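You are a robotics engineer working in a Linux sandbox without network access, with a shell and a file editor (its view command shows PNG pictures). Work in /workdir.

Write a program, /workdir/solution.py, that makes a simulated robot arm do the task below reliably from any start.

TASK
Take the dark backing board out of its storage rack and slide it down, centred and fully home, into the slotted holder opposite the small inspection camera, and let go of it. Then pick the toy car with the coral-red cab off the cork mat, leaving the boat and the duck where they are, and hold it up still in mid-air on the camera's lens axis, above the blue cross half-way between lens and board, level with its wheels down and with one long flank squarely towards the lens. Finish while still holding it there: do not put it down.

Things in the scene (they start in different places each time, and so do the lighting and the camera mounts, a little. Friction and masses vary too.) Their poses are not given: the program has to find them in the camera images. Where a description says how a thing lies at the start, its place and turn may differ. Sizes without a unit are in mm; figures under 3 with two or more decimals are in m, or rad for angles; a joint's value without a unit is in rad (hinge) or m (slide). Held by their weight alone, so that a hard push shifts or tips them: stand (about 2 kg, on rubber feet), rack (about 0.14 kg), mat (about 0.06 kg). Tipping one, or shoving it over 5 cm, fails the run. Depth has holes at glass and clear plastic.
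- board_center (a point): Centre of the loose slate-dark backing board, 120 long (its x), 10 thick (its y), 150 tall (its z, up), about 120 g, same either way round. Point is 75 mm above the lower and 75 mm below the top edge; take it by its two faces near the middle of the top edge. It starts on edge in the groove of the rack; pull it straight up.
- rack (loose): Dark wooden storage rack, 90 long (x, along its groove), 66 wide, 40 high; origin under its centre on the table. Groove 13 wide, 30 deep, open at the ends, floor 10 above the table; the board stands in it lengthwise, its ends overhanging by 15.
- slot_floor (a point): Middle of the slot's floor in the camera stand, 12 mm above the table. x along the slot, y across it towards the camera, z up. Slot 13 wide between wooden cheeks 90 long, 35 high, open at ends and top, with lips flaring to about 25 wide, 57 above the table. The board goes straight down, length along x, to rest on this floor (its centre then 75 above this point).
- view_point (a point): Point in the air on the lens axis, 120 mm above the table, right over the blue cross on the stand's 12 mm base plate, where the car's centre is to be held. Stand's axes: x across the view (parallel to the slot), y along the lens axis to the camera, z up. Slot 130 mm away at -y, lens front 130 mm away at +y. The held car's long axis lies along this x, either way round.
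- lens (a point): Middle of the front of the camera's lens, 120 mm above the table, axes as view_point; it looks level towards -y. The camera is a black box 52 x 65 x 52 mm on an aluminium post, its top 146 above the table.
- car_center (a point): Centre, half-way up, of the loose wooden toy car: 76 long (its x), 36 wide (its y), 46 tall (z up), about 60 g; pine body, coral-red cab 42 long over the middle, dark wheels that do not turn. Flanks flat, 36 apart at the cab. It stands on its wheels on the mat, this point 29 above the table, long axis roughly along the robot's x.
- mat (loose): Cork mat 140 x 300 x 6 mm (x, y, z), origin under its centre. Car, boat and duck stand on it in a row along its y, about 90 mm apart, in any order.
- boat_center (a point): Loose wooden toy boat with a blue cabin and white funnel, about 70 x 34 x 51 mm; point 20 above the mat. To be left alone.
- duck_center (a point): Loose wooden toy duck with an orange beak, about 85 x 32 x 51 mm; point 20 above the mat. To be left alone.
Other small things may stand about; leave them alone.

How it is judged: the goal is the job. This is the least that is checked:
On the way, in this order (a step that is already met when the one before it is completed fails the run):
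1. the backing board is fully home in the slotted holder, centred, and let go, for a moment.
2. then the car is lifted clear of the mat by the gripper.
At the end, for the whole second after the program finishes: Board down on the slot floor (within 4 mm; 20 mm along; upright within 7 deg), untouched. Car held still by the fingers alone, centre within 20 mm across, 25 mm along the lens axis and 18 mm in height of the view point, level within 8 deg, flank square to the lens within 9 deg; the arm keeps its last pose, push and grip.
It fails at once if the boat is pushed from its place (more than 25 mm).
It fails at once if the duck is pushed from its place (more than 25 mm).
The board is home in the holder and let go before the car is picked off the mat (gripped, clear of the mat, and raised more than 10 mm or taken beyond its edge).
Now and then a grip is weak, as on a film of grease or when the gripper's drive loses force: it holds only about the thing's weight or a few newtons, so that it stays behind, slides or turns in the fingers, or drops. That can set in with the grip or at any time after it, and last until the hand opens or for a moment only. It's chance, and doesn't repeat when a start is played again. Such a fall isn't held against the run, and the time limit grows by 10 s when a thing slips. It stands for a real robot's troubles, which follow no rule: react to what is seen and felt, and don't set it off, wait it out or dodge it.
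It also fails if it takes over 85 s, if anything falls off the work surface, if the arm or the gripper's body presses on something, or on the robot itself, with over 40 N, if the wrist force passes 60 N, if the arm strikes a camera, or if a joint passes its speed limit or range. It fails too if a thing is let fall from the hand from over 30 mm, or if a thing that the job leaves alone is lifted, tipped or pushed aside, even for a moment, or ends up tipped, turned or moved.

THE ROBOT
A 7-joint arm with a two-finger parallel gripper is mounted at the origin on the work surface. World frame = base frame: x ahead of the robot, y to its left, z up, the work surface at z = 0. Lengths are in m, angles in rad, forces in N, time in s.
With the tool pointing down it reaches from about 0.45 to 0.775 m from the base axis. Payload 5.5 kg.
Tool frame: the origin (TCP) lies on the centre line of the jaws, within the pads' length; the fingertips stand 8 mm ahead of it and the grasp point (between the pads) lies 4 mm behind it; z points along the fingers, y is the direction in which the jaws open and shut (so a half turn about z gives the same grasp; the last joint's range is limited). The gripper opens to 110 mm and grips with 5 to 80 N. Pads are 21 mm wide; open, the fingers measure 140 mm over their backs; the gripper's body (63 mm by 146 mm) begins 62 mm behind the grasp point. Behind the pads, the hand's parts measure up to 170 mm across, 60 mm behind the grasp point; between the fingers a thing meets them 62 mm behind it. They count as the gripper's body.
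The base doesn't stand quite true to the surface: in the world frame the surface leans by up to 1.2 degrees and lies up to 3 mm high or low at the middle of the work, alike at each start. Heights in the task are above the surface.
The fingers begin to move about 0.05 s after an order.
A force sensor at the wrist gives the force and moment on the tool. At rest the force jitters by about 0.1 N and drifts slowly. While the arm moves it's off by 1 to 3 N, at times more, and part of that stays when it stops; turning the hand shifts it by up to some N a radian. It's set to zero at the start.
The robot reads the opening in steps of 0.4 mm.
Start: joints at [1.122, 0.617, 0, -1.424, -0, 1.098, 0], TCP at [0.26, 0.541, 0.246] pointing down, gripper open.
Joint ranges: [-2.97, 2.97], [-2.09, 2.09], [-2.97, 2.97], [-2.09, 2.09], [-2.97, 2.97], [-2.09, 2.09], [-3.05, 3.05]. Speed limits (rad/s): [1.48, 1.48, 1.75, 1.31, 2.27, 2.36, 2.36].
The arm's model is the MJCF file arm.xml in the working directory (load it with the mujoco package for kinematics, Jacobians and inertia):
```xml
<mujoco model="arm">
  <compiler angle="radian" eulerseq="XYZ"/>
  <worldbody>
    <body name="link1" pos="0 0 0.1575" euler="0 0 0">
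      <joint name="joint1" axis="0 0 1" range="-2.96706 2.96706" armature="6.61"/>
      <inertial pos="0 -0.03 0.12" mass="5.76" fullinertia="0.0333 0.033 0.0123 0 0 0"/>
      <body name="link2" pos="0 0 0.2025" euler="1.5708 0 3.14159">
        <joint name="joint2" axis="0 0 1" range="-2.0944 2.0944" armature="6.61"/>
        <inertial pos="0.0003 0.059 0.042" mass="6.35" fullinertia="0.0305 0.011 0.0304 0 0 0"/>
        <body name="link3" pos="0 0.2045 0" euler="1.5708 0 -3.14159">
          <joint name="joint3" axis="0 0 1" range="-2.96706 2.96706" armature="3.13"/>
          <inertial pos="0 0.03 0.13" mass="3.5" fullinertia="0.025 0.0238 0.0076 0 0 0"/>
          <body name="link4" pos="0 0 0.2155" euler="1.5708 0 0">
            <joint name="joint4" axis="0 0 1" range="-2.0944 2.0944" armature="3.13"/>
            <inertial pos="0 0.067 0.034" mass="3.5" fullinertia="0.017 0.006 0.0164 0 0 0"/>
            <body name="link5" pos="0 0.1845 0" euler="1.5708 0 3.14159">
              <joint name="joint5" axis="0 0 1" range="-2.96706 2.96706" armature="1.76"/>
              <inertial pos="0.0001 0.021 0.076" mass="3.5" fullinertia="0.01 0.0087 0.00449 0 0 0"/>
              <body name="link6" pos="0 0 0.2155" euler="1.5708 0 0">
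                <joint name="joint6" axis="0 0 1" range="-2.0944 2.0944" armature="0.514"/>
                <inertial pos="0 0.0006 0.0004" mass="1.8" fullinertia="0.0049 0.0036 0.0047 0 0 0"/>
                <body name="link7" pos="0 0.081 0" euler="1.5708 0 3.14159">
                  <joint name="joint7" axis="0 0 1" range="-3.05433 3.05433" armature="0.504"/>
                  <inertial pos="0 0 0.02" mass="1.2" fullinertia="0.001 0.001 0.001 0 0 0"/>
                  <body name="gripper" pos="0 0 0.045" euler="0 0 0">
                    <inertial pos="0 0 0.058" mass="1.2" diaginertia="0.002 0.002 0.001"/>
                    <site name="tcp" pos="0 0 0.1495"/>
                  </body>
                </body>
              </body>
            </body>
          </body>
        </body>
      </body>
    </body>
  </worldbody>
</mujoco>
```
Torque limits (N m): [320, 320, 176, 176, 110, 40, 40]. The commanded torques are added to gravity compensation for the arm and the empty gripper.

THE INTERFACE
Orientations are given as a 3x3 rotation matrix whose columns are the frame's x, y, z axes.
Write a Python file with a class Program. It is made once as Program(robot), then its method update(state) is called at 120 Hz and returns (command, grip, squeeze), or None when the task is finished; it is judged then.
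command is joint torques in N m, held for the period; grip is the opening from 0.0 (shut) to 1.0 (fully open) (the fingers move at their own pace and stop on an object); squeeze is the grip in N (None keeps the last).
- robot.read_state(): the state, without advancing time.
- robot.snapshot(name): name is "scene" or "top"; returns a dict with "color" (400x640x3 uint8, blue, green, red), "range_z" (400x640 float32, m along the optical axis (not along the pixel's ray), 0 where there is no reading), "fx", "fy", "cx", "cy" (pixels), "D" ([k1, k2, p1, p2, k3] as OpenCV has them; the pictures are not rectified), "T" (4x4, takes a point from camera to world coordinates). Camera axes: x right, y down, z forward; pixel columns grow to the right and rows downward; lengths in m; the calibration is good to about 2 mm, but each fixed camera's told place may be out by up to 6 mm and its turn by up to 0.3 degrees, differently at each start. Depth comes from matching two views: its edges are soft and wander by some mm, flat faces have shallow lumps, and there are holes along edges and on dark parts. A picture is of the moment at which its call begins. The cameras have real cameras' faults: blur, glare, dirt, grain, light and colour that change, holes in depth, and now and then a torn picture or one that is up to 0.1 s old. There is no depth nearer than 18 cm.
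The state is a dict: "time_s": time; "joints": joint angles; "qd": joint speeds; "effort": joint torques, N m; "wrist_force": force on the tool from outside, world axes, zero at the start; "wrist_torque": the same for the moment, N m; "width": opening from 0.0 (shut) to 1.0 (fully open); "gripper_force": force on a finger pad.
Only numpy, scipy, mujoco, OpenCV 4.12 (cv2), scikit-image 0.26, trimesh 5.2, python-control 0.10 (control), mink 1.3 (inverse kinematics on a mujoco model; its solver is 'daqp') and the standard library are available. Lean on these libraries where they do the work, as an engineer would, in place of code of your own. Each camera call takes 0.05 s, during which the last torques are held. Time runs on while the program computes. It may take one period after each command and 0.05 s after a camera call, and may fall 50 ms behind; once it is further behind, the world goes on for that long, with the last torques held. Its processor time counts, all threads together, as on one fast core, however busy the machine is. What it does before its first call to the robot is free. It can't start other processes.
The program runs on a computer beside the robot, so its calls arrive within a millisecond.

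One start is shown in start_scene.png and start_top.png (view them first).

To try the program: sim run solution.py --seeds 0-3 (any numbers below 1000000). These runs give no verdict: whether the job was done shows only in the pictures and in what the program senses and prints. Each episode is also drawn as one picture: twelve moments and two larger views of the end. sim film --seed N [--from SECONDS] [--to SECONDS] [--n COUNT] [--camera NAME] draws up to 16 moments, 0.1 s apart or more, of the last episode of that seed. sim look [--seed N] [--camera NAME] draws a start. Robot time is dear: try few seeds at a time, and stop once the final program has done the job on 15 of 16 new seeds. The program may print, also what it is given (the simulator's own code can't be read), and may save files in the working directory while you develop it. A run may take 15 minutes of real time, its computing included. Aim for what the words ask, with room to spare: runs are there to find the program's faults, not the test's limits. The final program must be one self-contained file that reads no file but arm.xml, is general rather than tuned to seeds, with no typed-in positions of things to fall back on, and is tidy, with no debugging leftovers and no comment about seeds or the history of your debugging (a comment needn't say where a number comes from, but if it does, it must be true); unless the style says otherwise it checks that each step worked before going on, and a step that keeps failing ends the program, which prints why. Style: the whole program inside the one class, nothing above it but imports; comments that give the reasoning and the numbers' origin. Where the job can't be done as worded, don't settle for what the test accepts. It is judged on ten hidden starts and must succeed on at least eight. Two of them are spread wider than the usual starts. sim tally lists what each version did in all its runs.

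View /workdir/start_scene.png

View /workdir/start_top.png

```bash
cd /workdir; ls -la; sim --help; sim run --help; sim look --help; sim film --help; nproc; python -V
```

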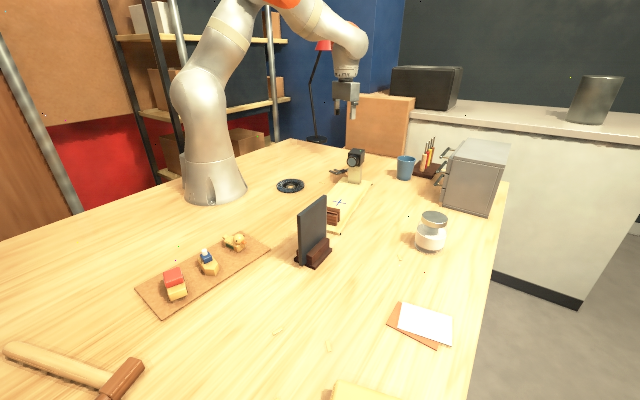

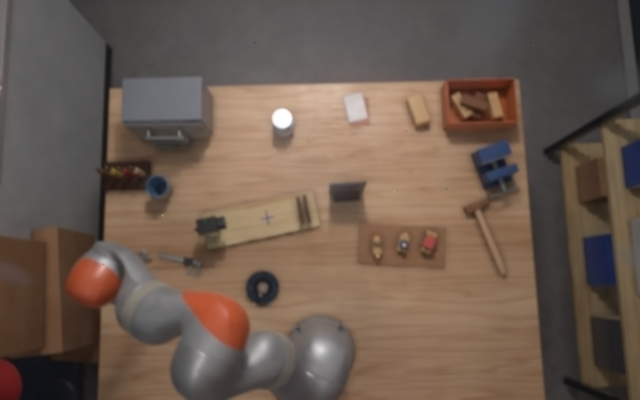

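```text
total 564
drwxr-xr-x  3 agent agent   4096 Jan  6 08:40 .
drwxr-xr-x 23 root  root    4096 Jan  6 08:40 ..
-rw-r--r--  1 agent agent   2241 Jan  1  1970 arm.xml
drwxr-xr-x  2 agent agent   4096 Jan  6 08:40 pics
-rw-r--r--  1 agent agent 328143 Jan  1  1970 start_scene.png
-rw-r--r--  1 agent agent 226203 Jan  1  1970 start_top.png
usage: sim [-h] {run,look,film,tally} ...

positional arguments:
  {run,look,film,tally}

options:
  -h, --help            show this help message and exit
usage: sim run [-h] [--seeds SEEDS] [--film] program

positional arguments:
  program

options:
  -h, --help     show this help message and exit
  --seeds SEEDS
  --film
usage: sim look [-h] [--seed SEED] [--camera CAMERA]

options:
  -h, --help       show this help message and exit
  --seed SEED
  --camera CAMERA
usage: sim film [-h] [--seed SEED] [--from START] [--to STOP] [--n N]
                [--camera CAMERA]

options:
  -h, --help       show this help message and exit
  --seed SEED
  --from START
  --to STOP
  --n N
  --camera CAMERA
4
Python 3.13.15
```

```bash
cd /workdir; mkdir -p data; cat > cap.py <<'E'
import numpy as np, pickle, time
class Program:
    def __init__(s, robot):
        s.r=robot; s.d={'scene':[], 'top':[]}
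    def update(s, st):
        for i in range(4):
            for n in s.d: s.d[n].append(s.r.snapshot(n))
        s.d['st']=st
        f='/workdir/data/c%d.pkl'%(time.time()*1000)
        pickle.dump(s.d,open(f,'wb')); print(f, st)
        for n in ('scene','top'): print({k:v for k,v in s.d[n][0].items() if k not in('color','range_z')})
        return None
E
time sim run cap.py --seeds 0-1; ls data pics
```

```text
seed 0: ran (1.7 s)
  peaks (forces smoothed over 0.04 s; joint_speed as a share of its limit): {'wrist_N': 0.46, 'joint_speed': 0.01}
  printed:
    /workdir/data/c1799225085849.pkl {'time_s': 0.0, 'joints': array([ 1.12200896e+00,  6.17865636e-01,  2.01131095e-05, -1.42481945e+00,
            2.02745955e-05,  1.09829454e+00,  2.53233150e-06]), 'qd': array([-0.00325208, -0.00134713, -0.0026814 , -0.00010727,  0.00152738,
            0.0049817 ,  0.00049334]), 'effort': array([-1.10951425e+00, -6.03926797e+01, -1.01847635e+00,  2.46230298e+01,
           -6.91034735e-01,  1.75533038e-02,  2.26490748e-02]), 'wrist_force': array([0., 0., 0.]), 'wrist_torque': array([-0.00391397, -0.0025317 , -0.00588723]), 'gripper_force': 0.0, 'width': 1.0007239819004525}
    {'fx': 276.77777777777777, 'fy': 276.77777777777777, 'cx': 319.5, 'cy': 199.5, 'D': array([0.0016, 0.    , 0.    , 0.    , 0.    ]), 'T': array([[ 0.81133445,  0.28615466, -0.50975673,  0.90485127],
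           [ 0.58457698, -0.40084978,  0.70540003, -0.57634209],
           [-0.00248236, -0.8703074 , -0.49250266,  0.48397128],
           [ 0.        ,  0.        ,  0.        ,  1.        ]])}
    {'fx': 537.22, 'fy': 537.22, 'cx': 319.5, 'cy': 199.5, 'D': array([0., 0., 0., 0., 0.]), 'T': array([[-0.0073922 , -0.98874775,  0.14940965,  0.2399903 ],
           [-0.99990058,  0.0091029 ,  0.01076907, -0.04817558],
           [-0.01200796, -0.14931519, -0.98871674,  1.88908059],
           [ 0.        ,  0.        ,  0.        ,  1.        ]])}
seed 1: ran (1.7 s)
  peaks (forces smoothed over 0.04 s; joint_speed as a share of its limit): {'wrist_N': 0.46, 'joint_speed': 0.01}
  printed:
    /workdir/data/c1799225085602.pkl {'time_s': 0.0, 'joints': array([ 1.12201055e+00,  6.17867087e-01,  1.79053345e-05, -1.42482103e+00,
            2.07218021e-05,  1.09829873e+00, -5.96783202e-07]), 'qd': array([-0.0027796 , -0.00014718,  0.00348312,  0.00268794,  0.00193297,
            0.00252912,  0.00141903]), 'effort': array([-1.10621165e+00, -6.03681052e+01, -1.00666250e+00,  2.46522829e+01,
           -6.69144097e-01,  2.69916271e-02,  2.22643045e-02]), 'wrist_force': array([0., 0., 0.]), 'wrist_torque': array([ 0.00580958, -0.01329205,  0.00393259]), 'gripper_force': 0.0, 'width': 1.0007239819004525}
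    {'fx': 276.77777777777777, 'fy': 276.77777777777777, 'cx': 319.5, 'cy': 199.5, 'D': array([0.0016, 0.    , 0.    , 0.    , 0.    ]), 'T': array([[ 0.82116544,  0.25710786, -0.50949275,  0.90710408],
           [ 0.57067666, -0.3637909 ,  0.73619585, -0.59727535],
           [ 0.00393291, -0.89529421, -0.44545797,  0.44529721],
           [ 0.        ,  0.        ,  0.        ,  1.        ]])}
    {'fx': 537.22, 'fy': 537.22, 'cx': 319.5, 'cy': 199.5, 'D': array([0., 0., 0., 0., 0.]), 'T': array([[-0.02007821, -0.98779404,  0.15446621,  0.22278243],
           [-0.99963666,  0.02261293,  0.01466989, -0.03786803],
           [-0.01798376, -0.15411554, -0.98788916,  1.91051378],
           [ 0.        ,  0.        ,  0.        ,  1.        ]])}
2 run
data:
c1799225085602.pkl
c1799225085849.pkl

pics:

real	0m13.741s
user	0m0.055s
sys	0m0.019s
```

```bash
cd /workdir; sim run cap.py --seeds 2-11 | grep -E "seed|/workdir" | cut -c1-50; ls pics . ; sim look --seed 3; sim look --seed 3 --camera foo
```

```text
seed 2: ran (1.7 s)
    /workdir/data/c1799225113628.pkl {'time_s': 0.
seed 3: ran (1.7 s)
    /workdir/data/c1799225115142.pkl {'time_s': 0.
seed 4: ran (1.7 s)
    /workdir/data/c1799225115210.pkl {'time_s': 0.
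seed 5: ran (1.7 s)
    /workdir/data/c1799225115204.pkl {'time_s': 0.
seed 6: ran (1.7 s)
    /workdir/data/c1799225128027.pkl {'time_s': 0.
seed 7: ran (1.7 s)
    /workdir/data/c1799225129827.pkl {'time_s': 0.
seed 8: ran (1.7 s)
    /workdir/data/c1799225130765.pkl {'time_s': 0.
seed 9: ran (1.7 s)
    /workdir/data/c1799225131742.pkl {'time_s': 0.
seed 10: ran (1.7 s)
    /workdir/data/c1799225140871.pkl {'time_s': 0.
seed 11: ran (1.7 s)
    /workdir/data/c1799225144008.pkl {'time_s': 0.
.:
arm.xml
cap.py
data
pics
start_scene.png
start_top.png

pics:
picture: /workdir/pics/look_1.png
refused: cameras: scene, top
```

```bash
cd /workdir/data; i=0; for p in 085849:0 085602:1 113628:2 115142:3 115210:4 115204:5 128027:6 129827:7 130765:8 131742:9 140871:10 144008:11; do mv c1799225${p%:*}.pkl s${p#*:}.pkl; done; cd ..
cat > v.py <<'E'
import pickle,cv2,numpy as np
for cam,sl in (('top',np.s_[110:330,150:520]),('scene',np.s_[120:340,90:460])):
    ims=[pickle.load(open(f'data/s{i}.pkl','rb'))[cam][0]['color'][sl] for i in range(12)]
    m=np.vstack([np.hstack(ims[i*3:i*3+3]) for i in range(4)])
    cv2.imwrite(f'pics/m_{cam}.png',cv2.resize(m,None,fx=1.6,fy=1.6,interpolation=cv2.INTER_CUBIC))
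E
python v.py
```

View /workdir/pics/m_top.png

View /workdir/pics/m_scene.png

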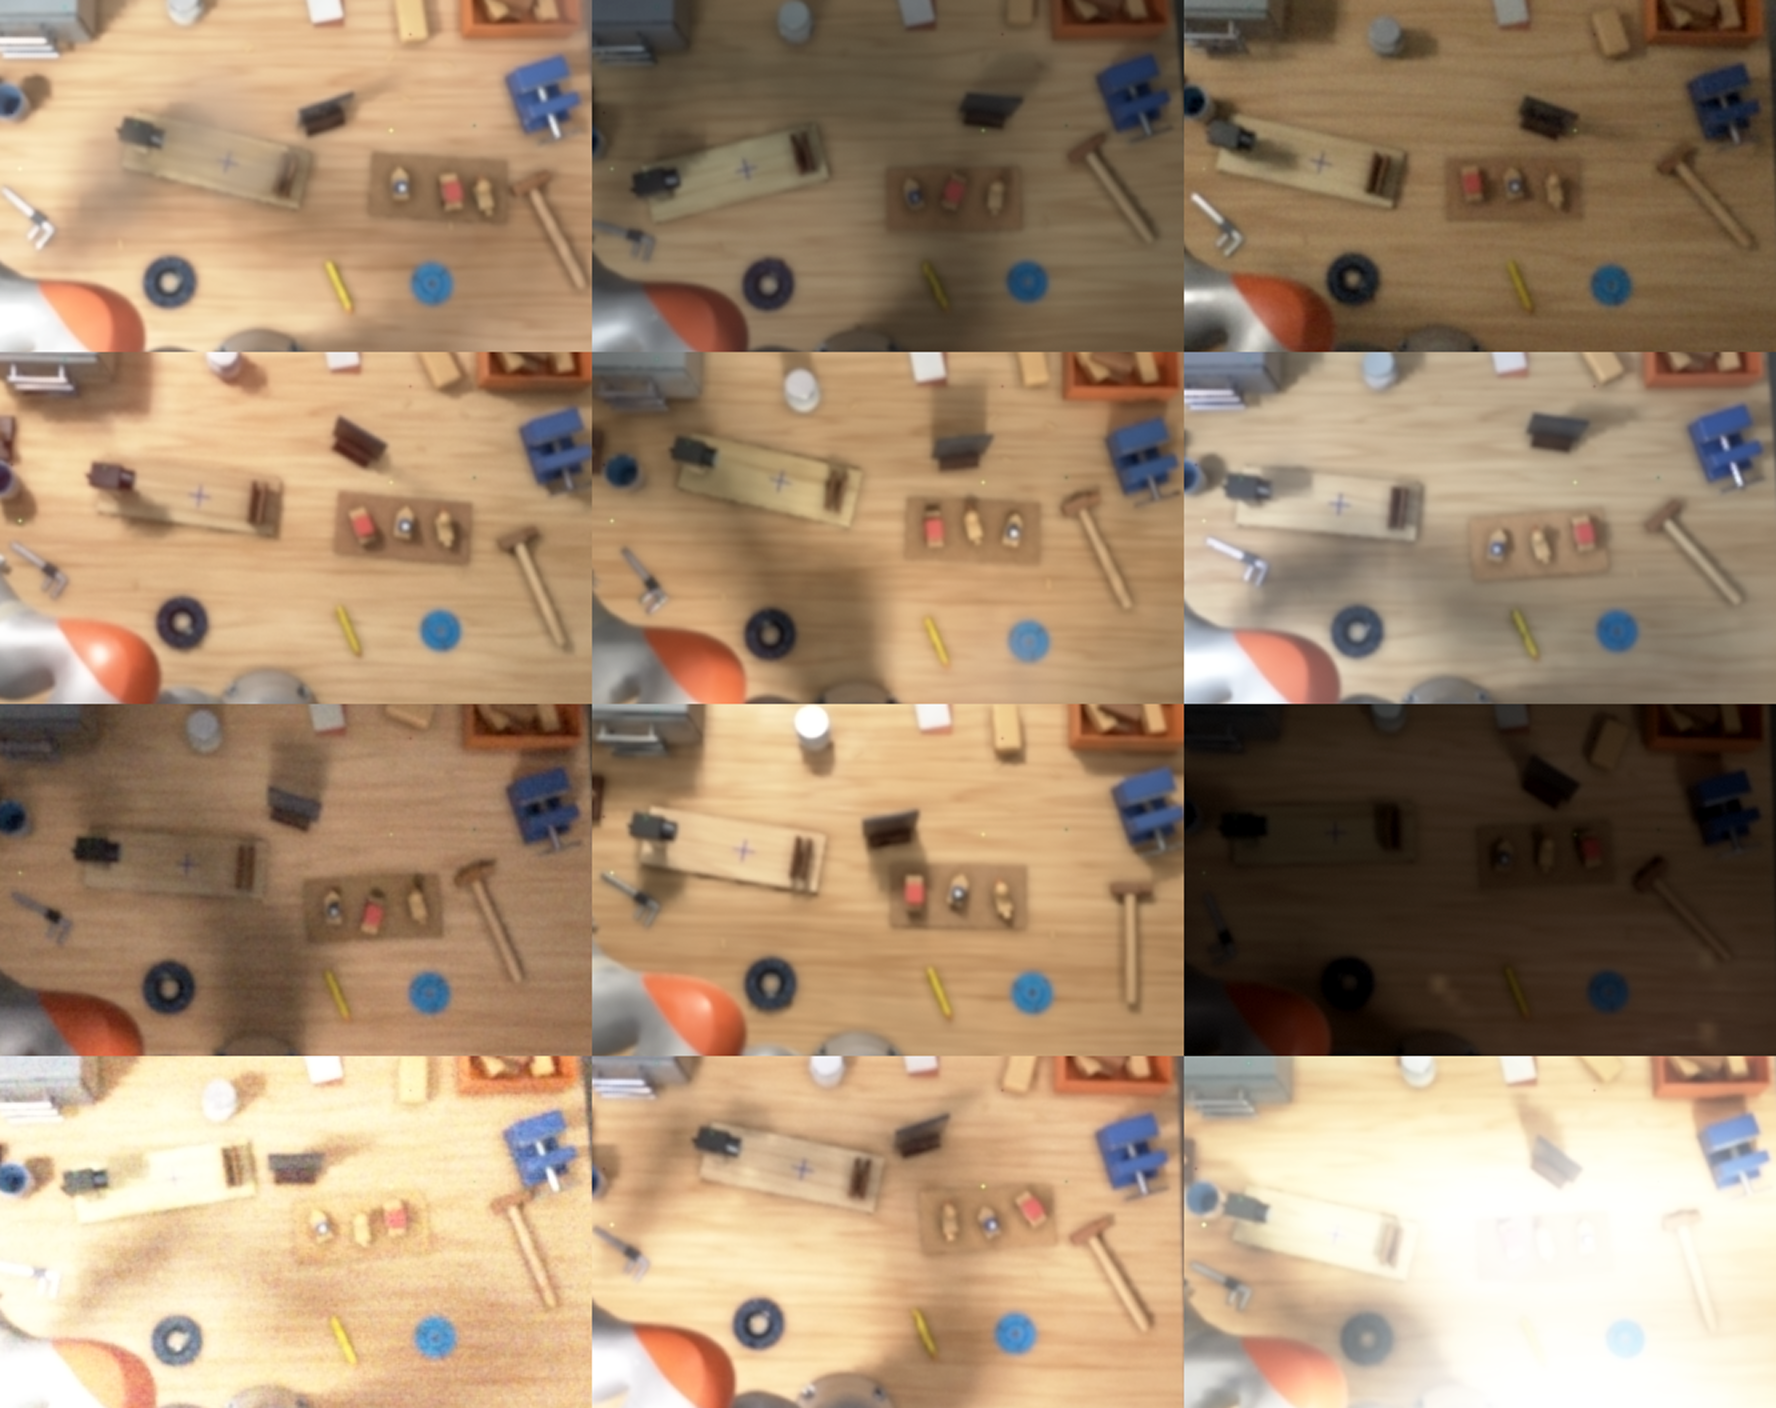

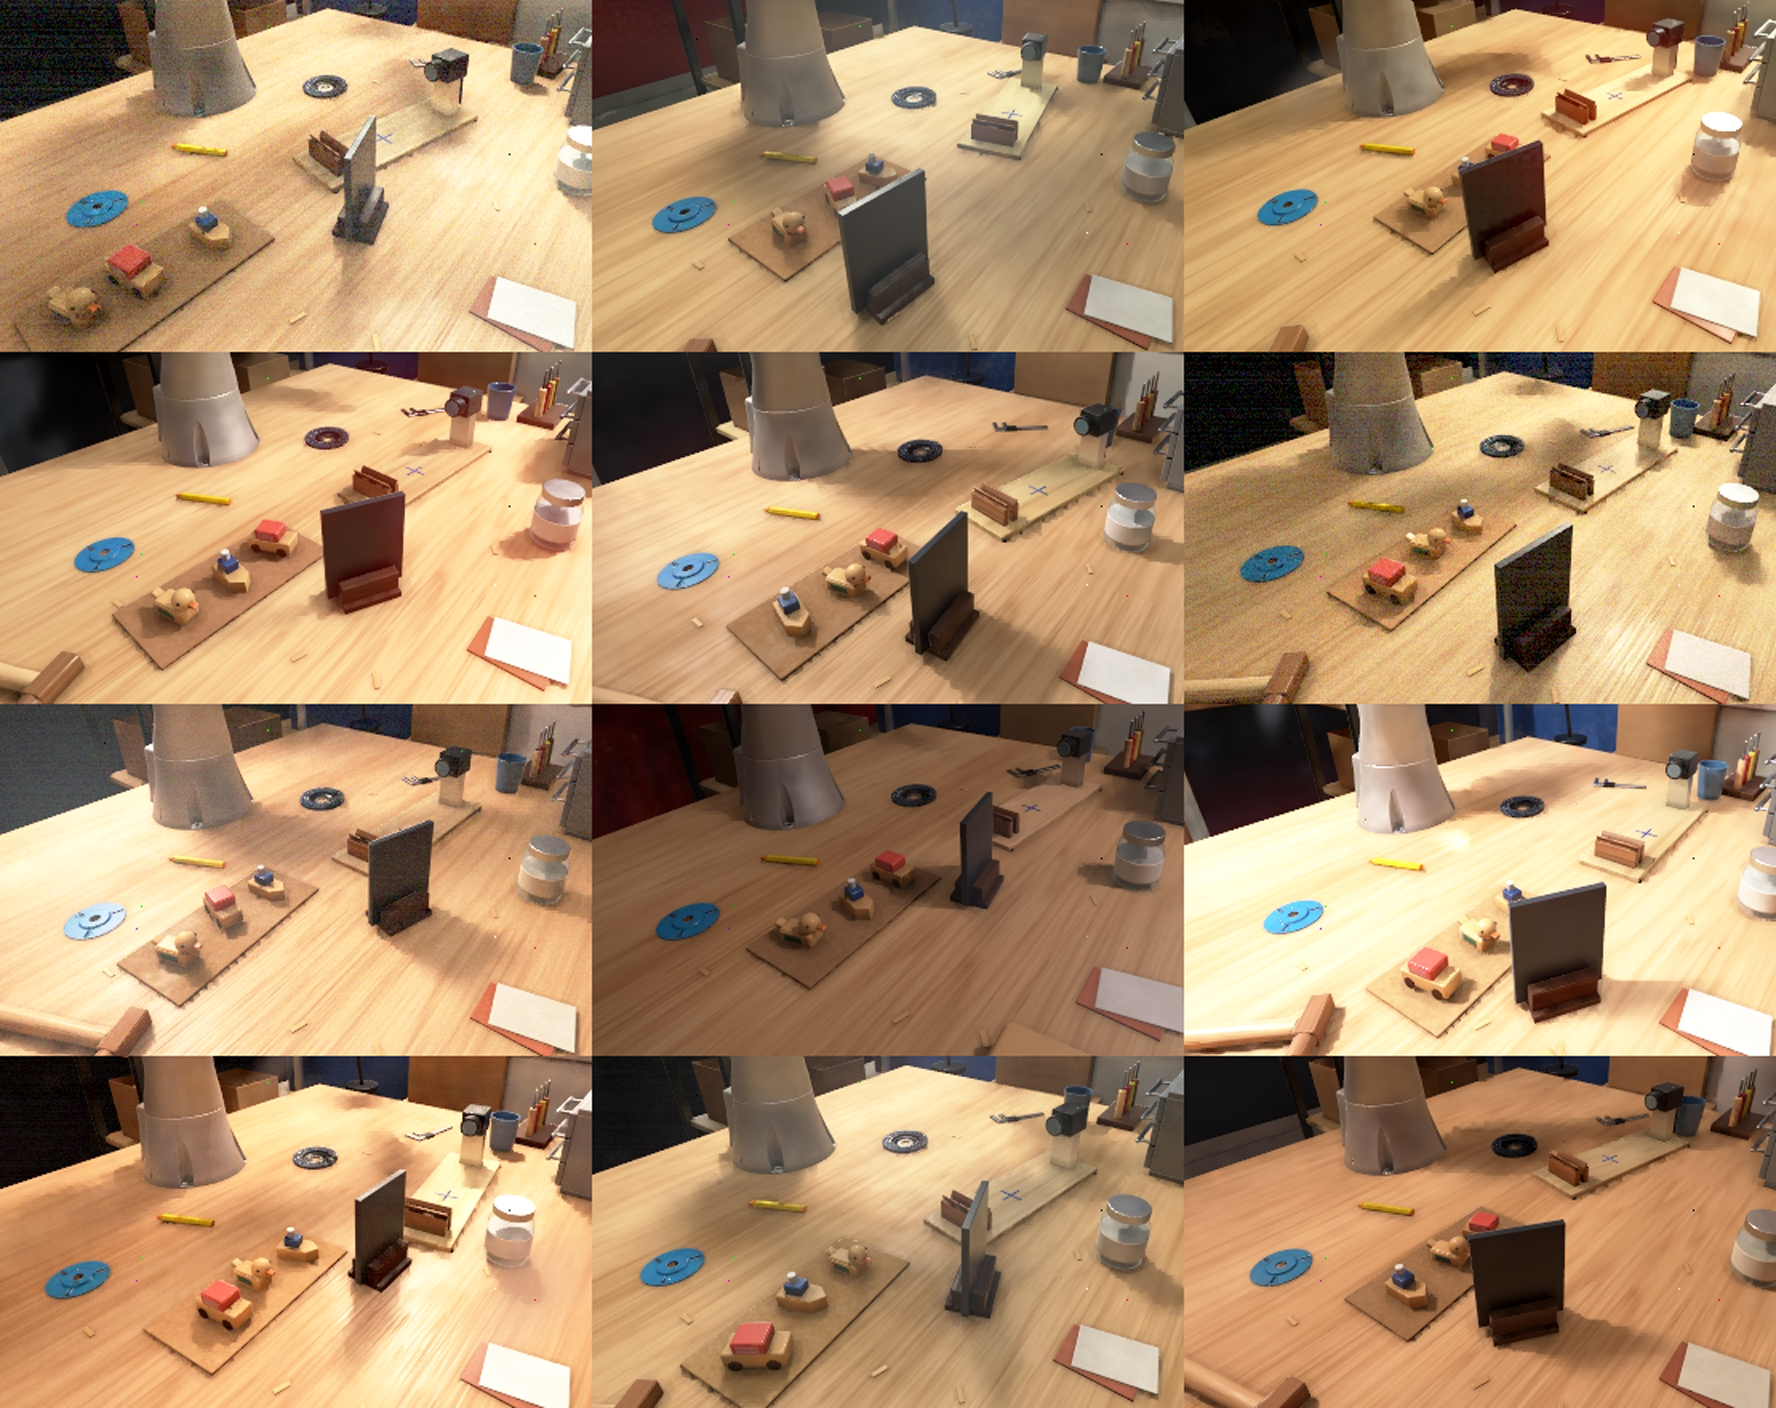

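```bash
cd /workdir; cat > lib.py <<'E'
import pickle,cv2,numpy as np
def load(i): return pickle.load(open(f'data/s{i}.pkl','rb'))
def cloud(f,z=None):
    if z is None: z=f['range_z']
    K=np.array([[f['fx'],0,f['cx']],[0,f['fy'],f['cy']],[0,0,1]])
    u,v=np.meshgrid(np.arange(640.),np.arange(400.))
    r=cv2.undistortPoints(np.dstack([u,v]).reshape(-1,1,2),K,f['D']).reshape(400,640,2)
    P=np.dstack([r*z[...,None],z])@f['T'][:3,:3].T+f['T'][:3,3]
    return P,z>0
def plane(P,ok):
    m=ok&(P[...,0]>.2)&(P[...,0]<.85)&(abs(P[...,1])<.5)&(abs(P[...,2])<.03)
    Q=P[m];A=np.c_[Q[:,:2]-[.55,0],np.ones(len(Q))];w=np.ones(len(Q),bool)
    for t in(.01,.006,.004,.004):
        c=np.linalg.lstsq(A[w],Q[w,2],rcond=None)[0];w=abs(A@c-Q[:,2])<t
    return c,np.std((A@c-Q[:,2])[w])
E
cat > v.py <<'E'
from lib import *
for cam,sl in (('top',np.s_[110:330,150:520]),('scene',np.s_[120:340,90:460])):
    ims=[]
    for i in range(12):
        d=load(i);P,ok=cloud(d[cam][0]);c,s=plane(P,ok);print(cam,i,(c*1000).round(1),round(s*1000,1), np.std((d[cam][0]['range_z']-d[cam][1]['range_z'])[sl][(ok&(d[cam][1]['range_z']>0))[sl]]), [round(f['color'].mean()) for f in d[cam]])
        h=P[...,2]-(P[...,:2]-[.55,0])@c[:2]-c[2]
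        im=cv2.applyColorMap((np.sqrt(np.clip(h+.005,0,.17)/.17)*255).astype('u1'),cv2.COLORMAP_TURBO);im[~ok]=0
        ims.append(im[sl])
    m=np.vstack([np.hstack(ims[i*3:i*3+3]) for i in range(4)])
    cv2.imwrite(f'pics/m_{cam}.png',cv2.resize(m,None,fx=1.6,fy=1.6,interpolation=cv2.INTER_NEAREST))
E
python v.py
```

View /workdir/pics/m_top.png

View /workdir/pics/m_scene.png

```text
top 0 [-15.9  12.1  -4.4] 2.3 0.00786926 [133, 133, 133, 133]
top 1 [-19.3  17.3   3.1] 2.3 0.0079274215 [64, 64, 64, 64]
top 2 [-11.1  12.9  10.6] 2.2 0.008518535 [68, 68, 68, 69]
top 3 [-16.5   8.6  10.7] 2.2 0.007841651 [118, 118, 118, 118]
top 4 [-15.8  12.8  -1.5] 2.3 0.007922231 [105, 105, 106, 108]
top 5 [-15.5  15.4   0.4] 2.2 0.0081430385 [112, 112, 112, 112]
top 6 [-15.5   8.5   5.3] 2.2 0.007898904 [80, 80, 80, 79]
top 7 [-8.6 11.9  8.5] 2.2 0.007710877 [126, 126, 126, 126]
top 8 [-14.4  12.7   9.5] 2.2 0.008299867 [18, 19, 19, 19]
top 9 [-12.4  12.8   1.5] 2.3 0.0084005175 [169, 170, 169, 169]
top 10 [-15.9  17.3   7.7] 2.3 0.008075985 [141, 141, 141, 141]
top 11 [-20.1  11.    1.9] 2.2 0.00818044 [190, 187, 180, 179]
scene 0 [-19.5  16.3   8.1] 1.5 0.0065365443 [128, 124, 123, 126]
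scene 1 [-13.7  15.6  -0.5] 1.4 0.008040617 [99, 100, 100, 99]
scene 2 [-14.3  18.1   2. ] 1.5 0.0059687123 [113, 113, 112, 112]
scene 3 [-13.5  10.4  -1.8] 1.5 0.0062600453 [125, 125, 124, 124]
scene 4 [-16.9  13.8   7.8] 1.4 0.006396758 [109, 107, 107, 108]
scene 5 [-17.1  11.    3.5] 1.5 0.006473631 [104, 104, 104, 104]
scene 6 [-12.5  12.7   3.6] 1.5 0.0069902586 [125, 125, 125, 125]
scene 7 [-18.   14.3   4.3] 1.4 0.0059129186 [70, 70, 70, 70]
scene 8 [-11.1   8.9  -0.8] 1.4 0.007239478 [144, 144, 144, 144]
scene 9 [-12.7  17.1   5.6] 1.4 0.0068006436 [119, 119, 119, 119]
scene 10 [-11.   13.8   4.3] 1.4 0.0057122204 [105, 105, 105, 105]
scene 11 [-16.8  11.9  -0.9] 1.4 0.0069446685 [90, 90, 90, 90]
```

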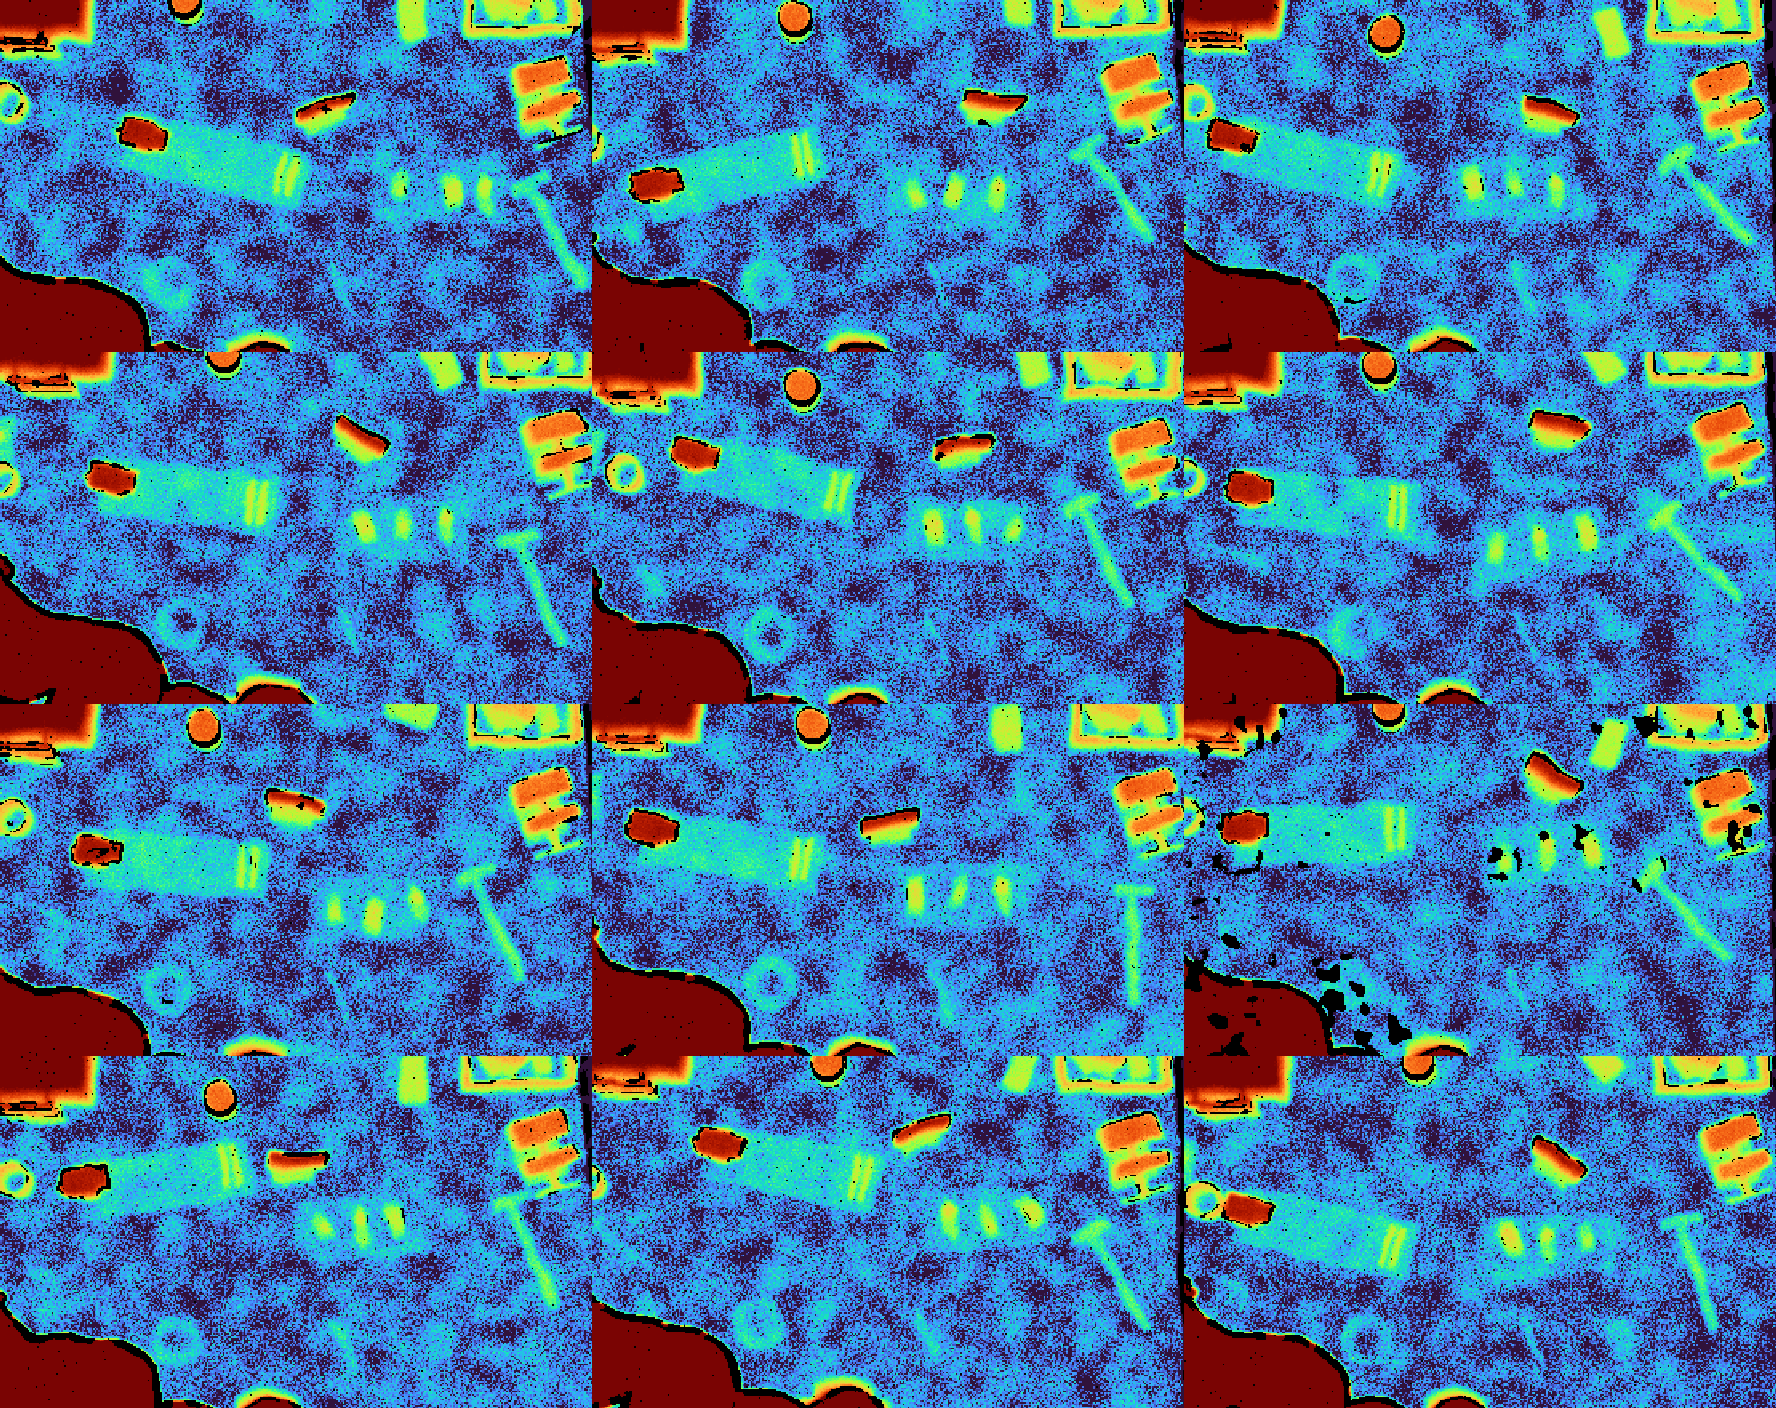

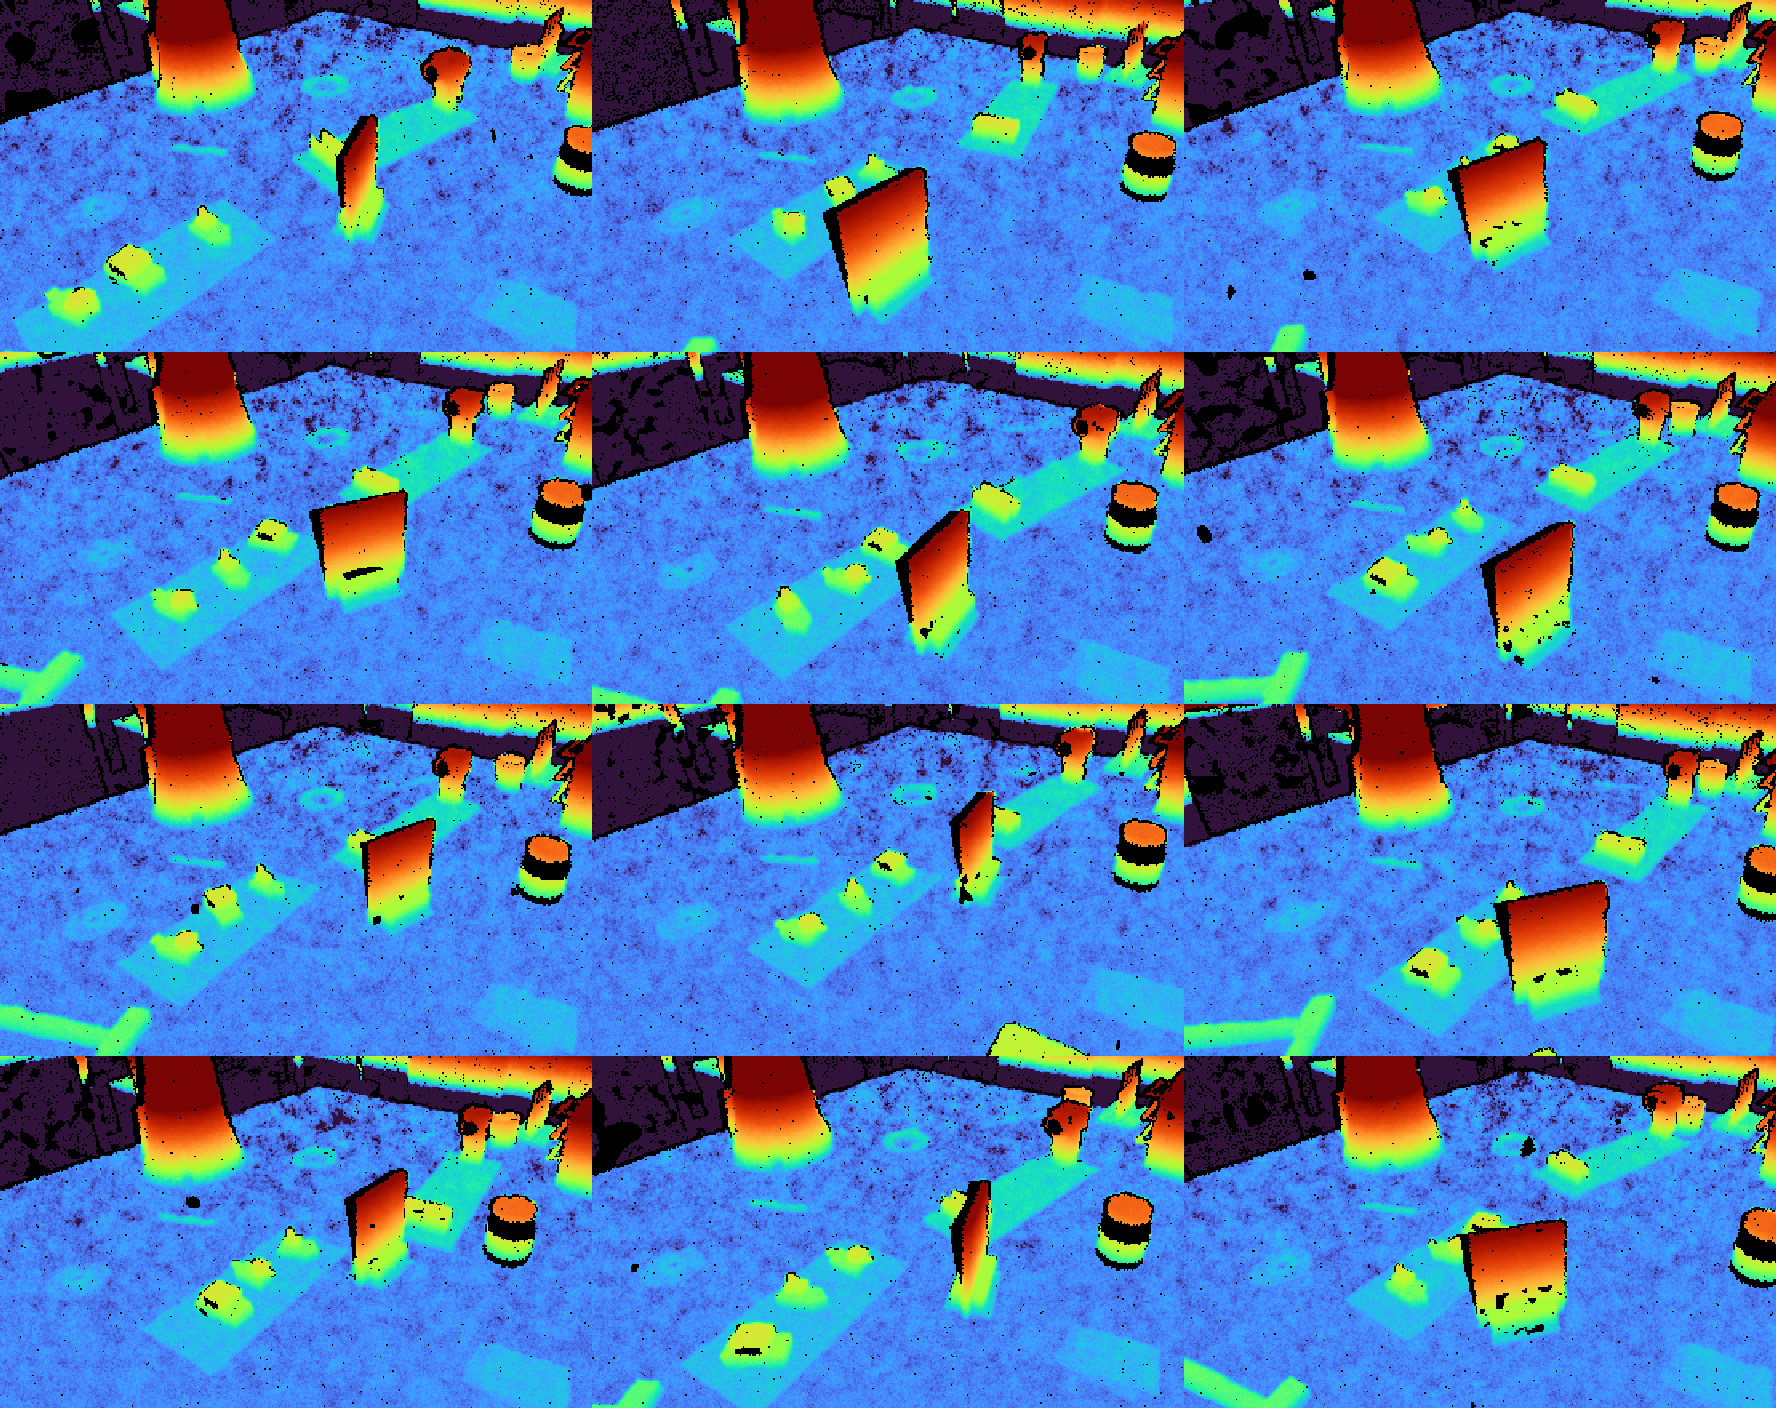

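```bash
cd /workdir; cat > v.py <<'E'
from lib import *
rows=[]
for i in (4,1):
    d=load(i);fs=d['scene']
    col=np.median([f['color'] for f in fs],0).astype('u1')
    P,ok=cloud(fs[0]);c,s=plane(P,ok)
    h=P[...,2]-(P[...,:2]-[.55,0])@c[:2]-c[2]
    im=cv2.applyColorMap((np.sqrt(np.clip(h+.005,0,.17)/.17)*255).astype('u1'),cv2.COLORMAP_TURBO);im[~ok]=0
    sl=np.s_[130:325,220:435]
    a=cv2.resize(col[sl],None,fx=4,fy=4,interpolation=cv2.INTER_CUBIC);b=cv2.resize(im[sl],None,fx=4,fy=4,interpolation=cv2.INTER_NEAREST)
    b[cv2.Canny(a,40,90)>0]=255
    rows.append(np.hstack([a,b]))
    for cam in('scene','top'):
        hs=[]
        for f in d[cam]:
            P,ok=cloud(f);c,s=plane(P,ok);h=P[...,2]-(P[...,:2]-[.55,0])@c[:2]-c[2];h[~ok|(abs(h)>.01)]=0;hs.append(cv2.blur(h,(7,7))[250:300,380:440].ravel())
        print(cam,np.corrcoef(hs)[0],np.std(hs[0]), [(f['range_z']==0).sum() for f in d[cam]], (np.array([f['range_z']==0 for f in d[cam]]).all(0)).sum())
cv2.imwrite('pics/z.png',np.vstack(rows))
E
python v.py
```

View /workdir/pics/z.png

```text
scene [1.         0.5349026  0.49577316 0.62273167] 0.000691256188625979 [np.int64(14172), np.int64(14418), np.int64(14383), np.int64(14290)] 5469
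top [1.         0.50844393 0.44420207 0.16515005] 0.0016624465758393156 [np.int64(11595), np.int64(11955), np.int64(11757), np.int64(11730)] 5188
scene [1.         0.87968924 0.84438991 0.87697595] 0.0012088134212455987 [np.int64(15085), np.int64(14975), np.int64(15213), np.int64(15194)] 5803
top [1.         0.75033549 0.73025864 0.74128463] 0.0019113529352929738 [np.int64(18037), np.int64(18229), np.int64(18220), np.int64(18152)] 5398
```

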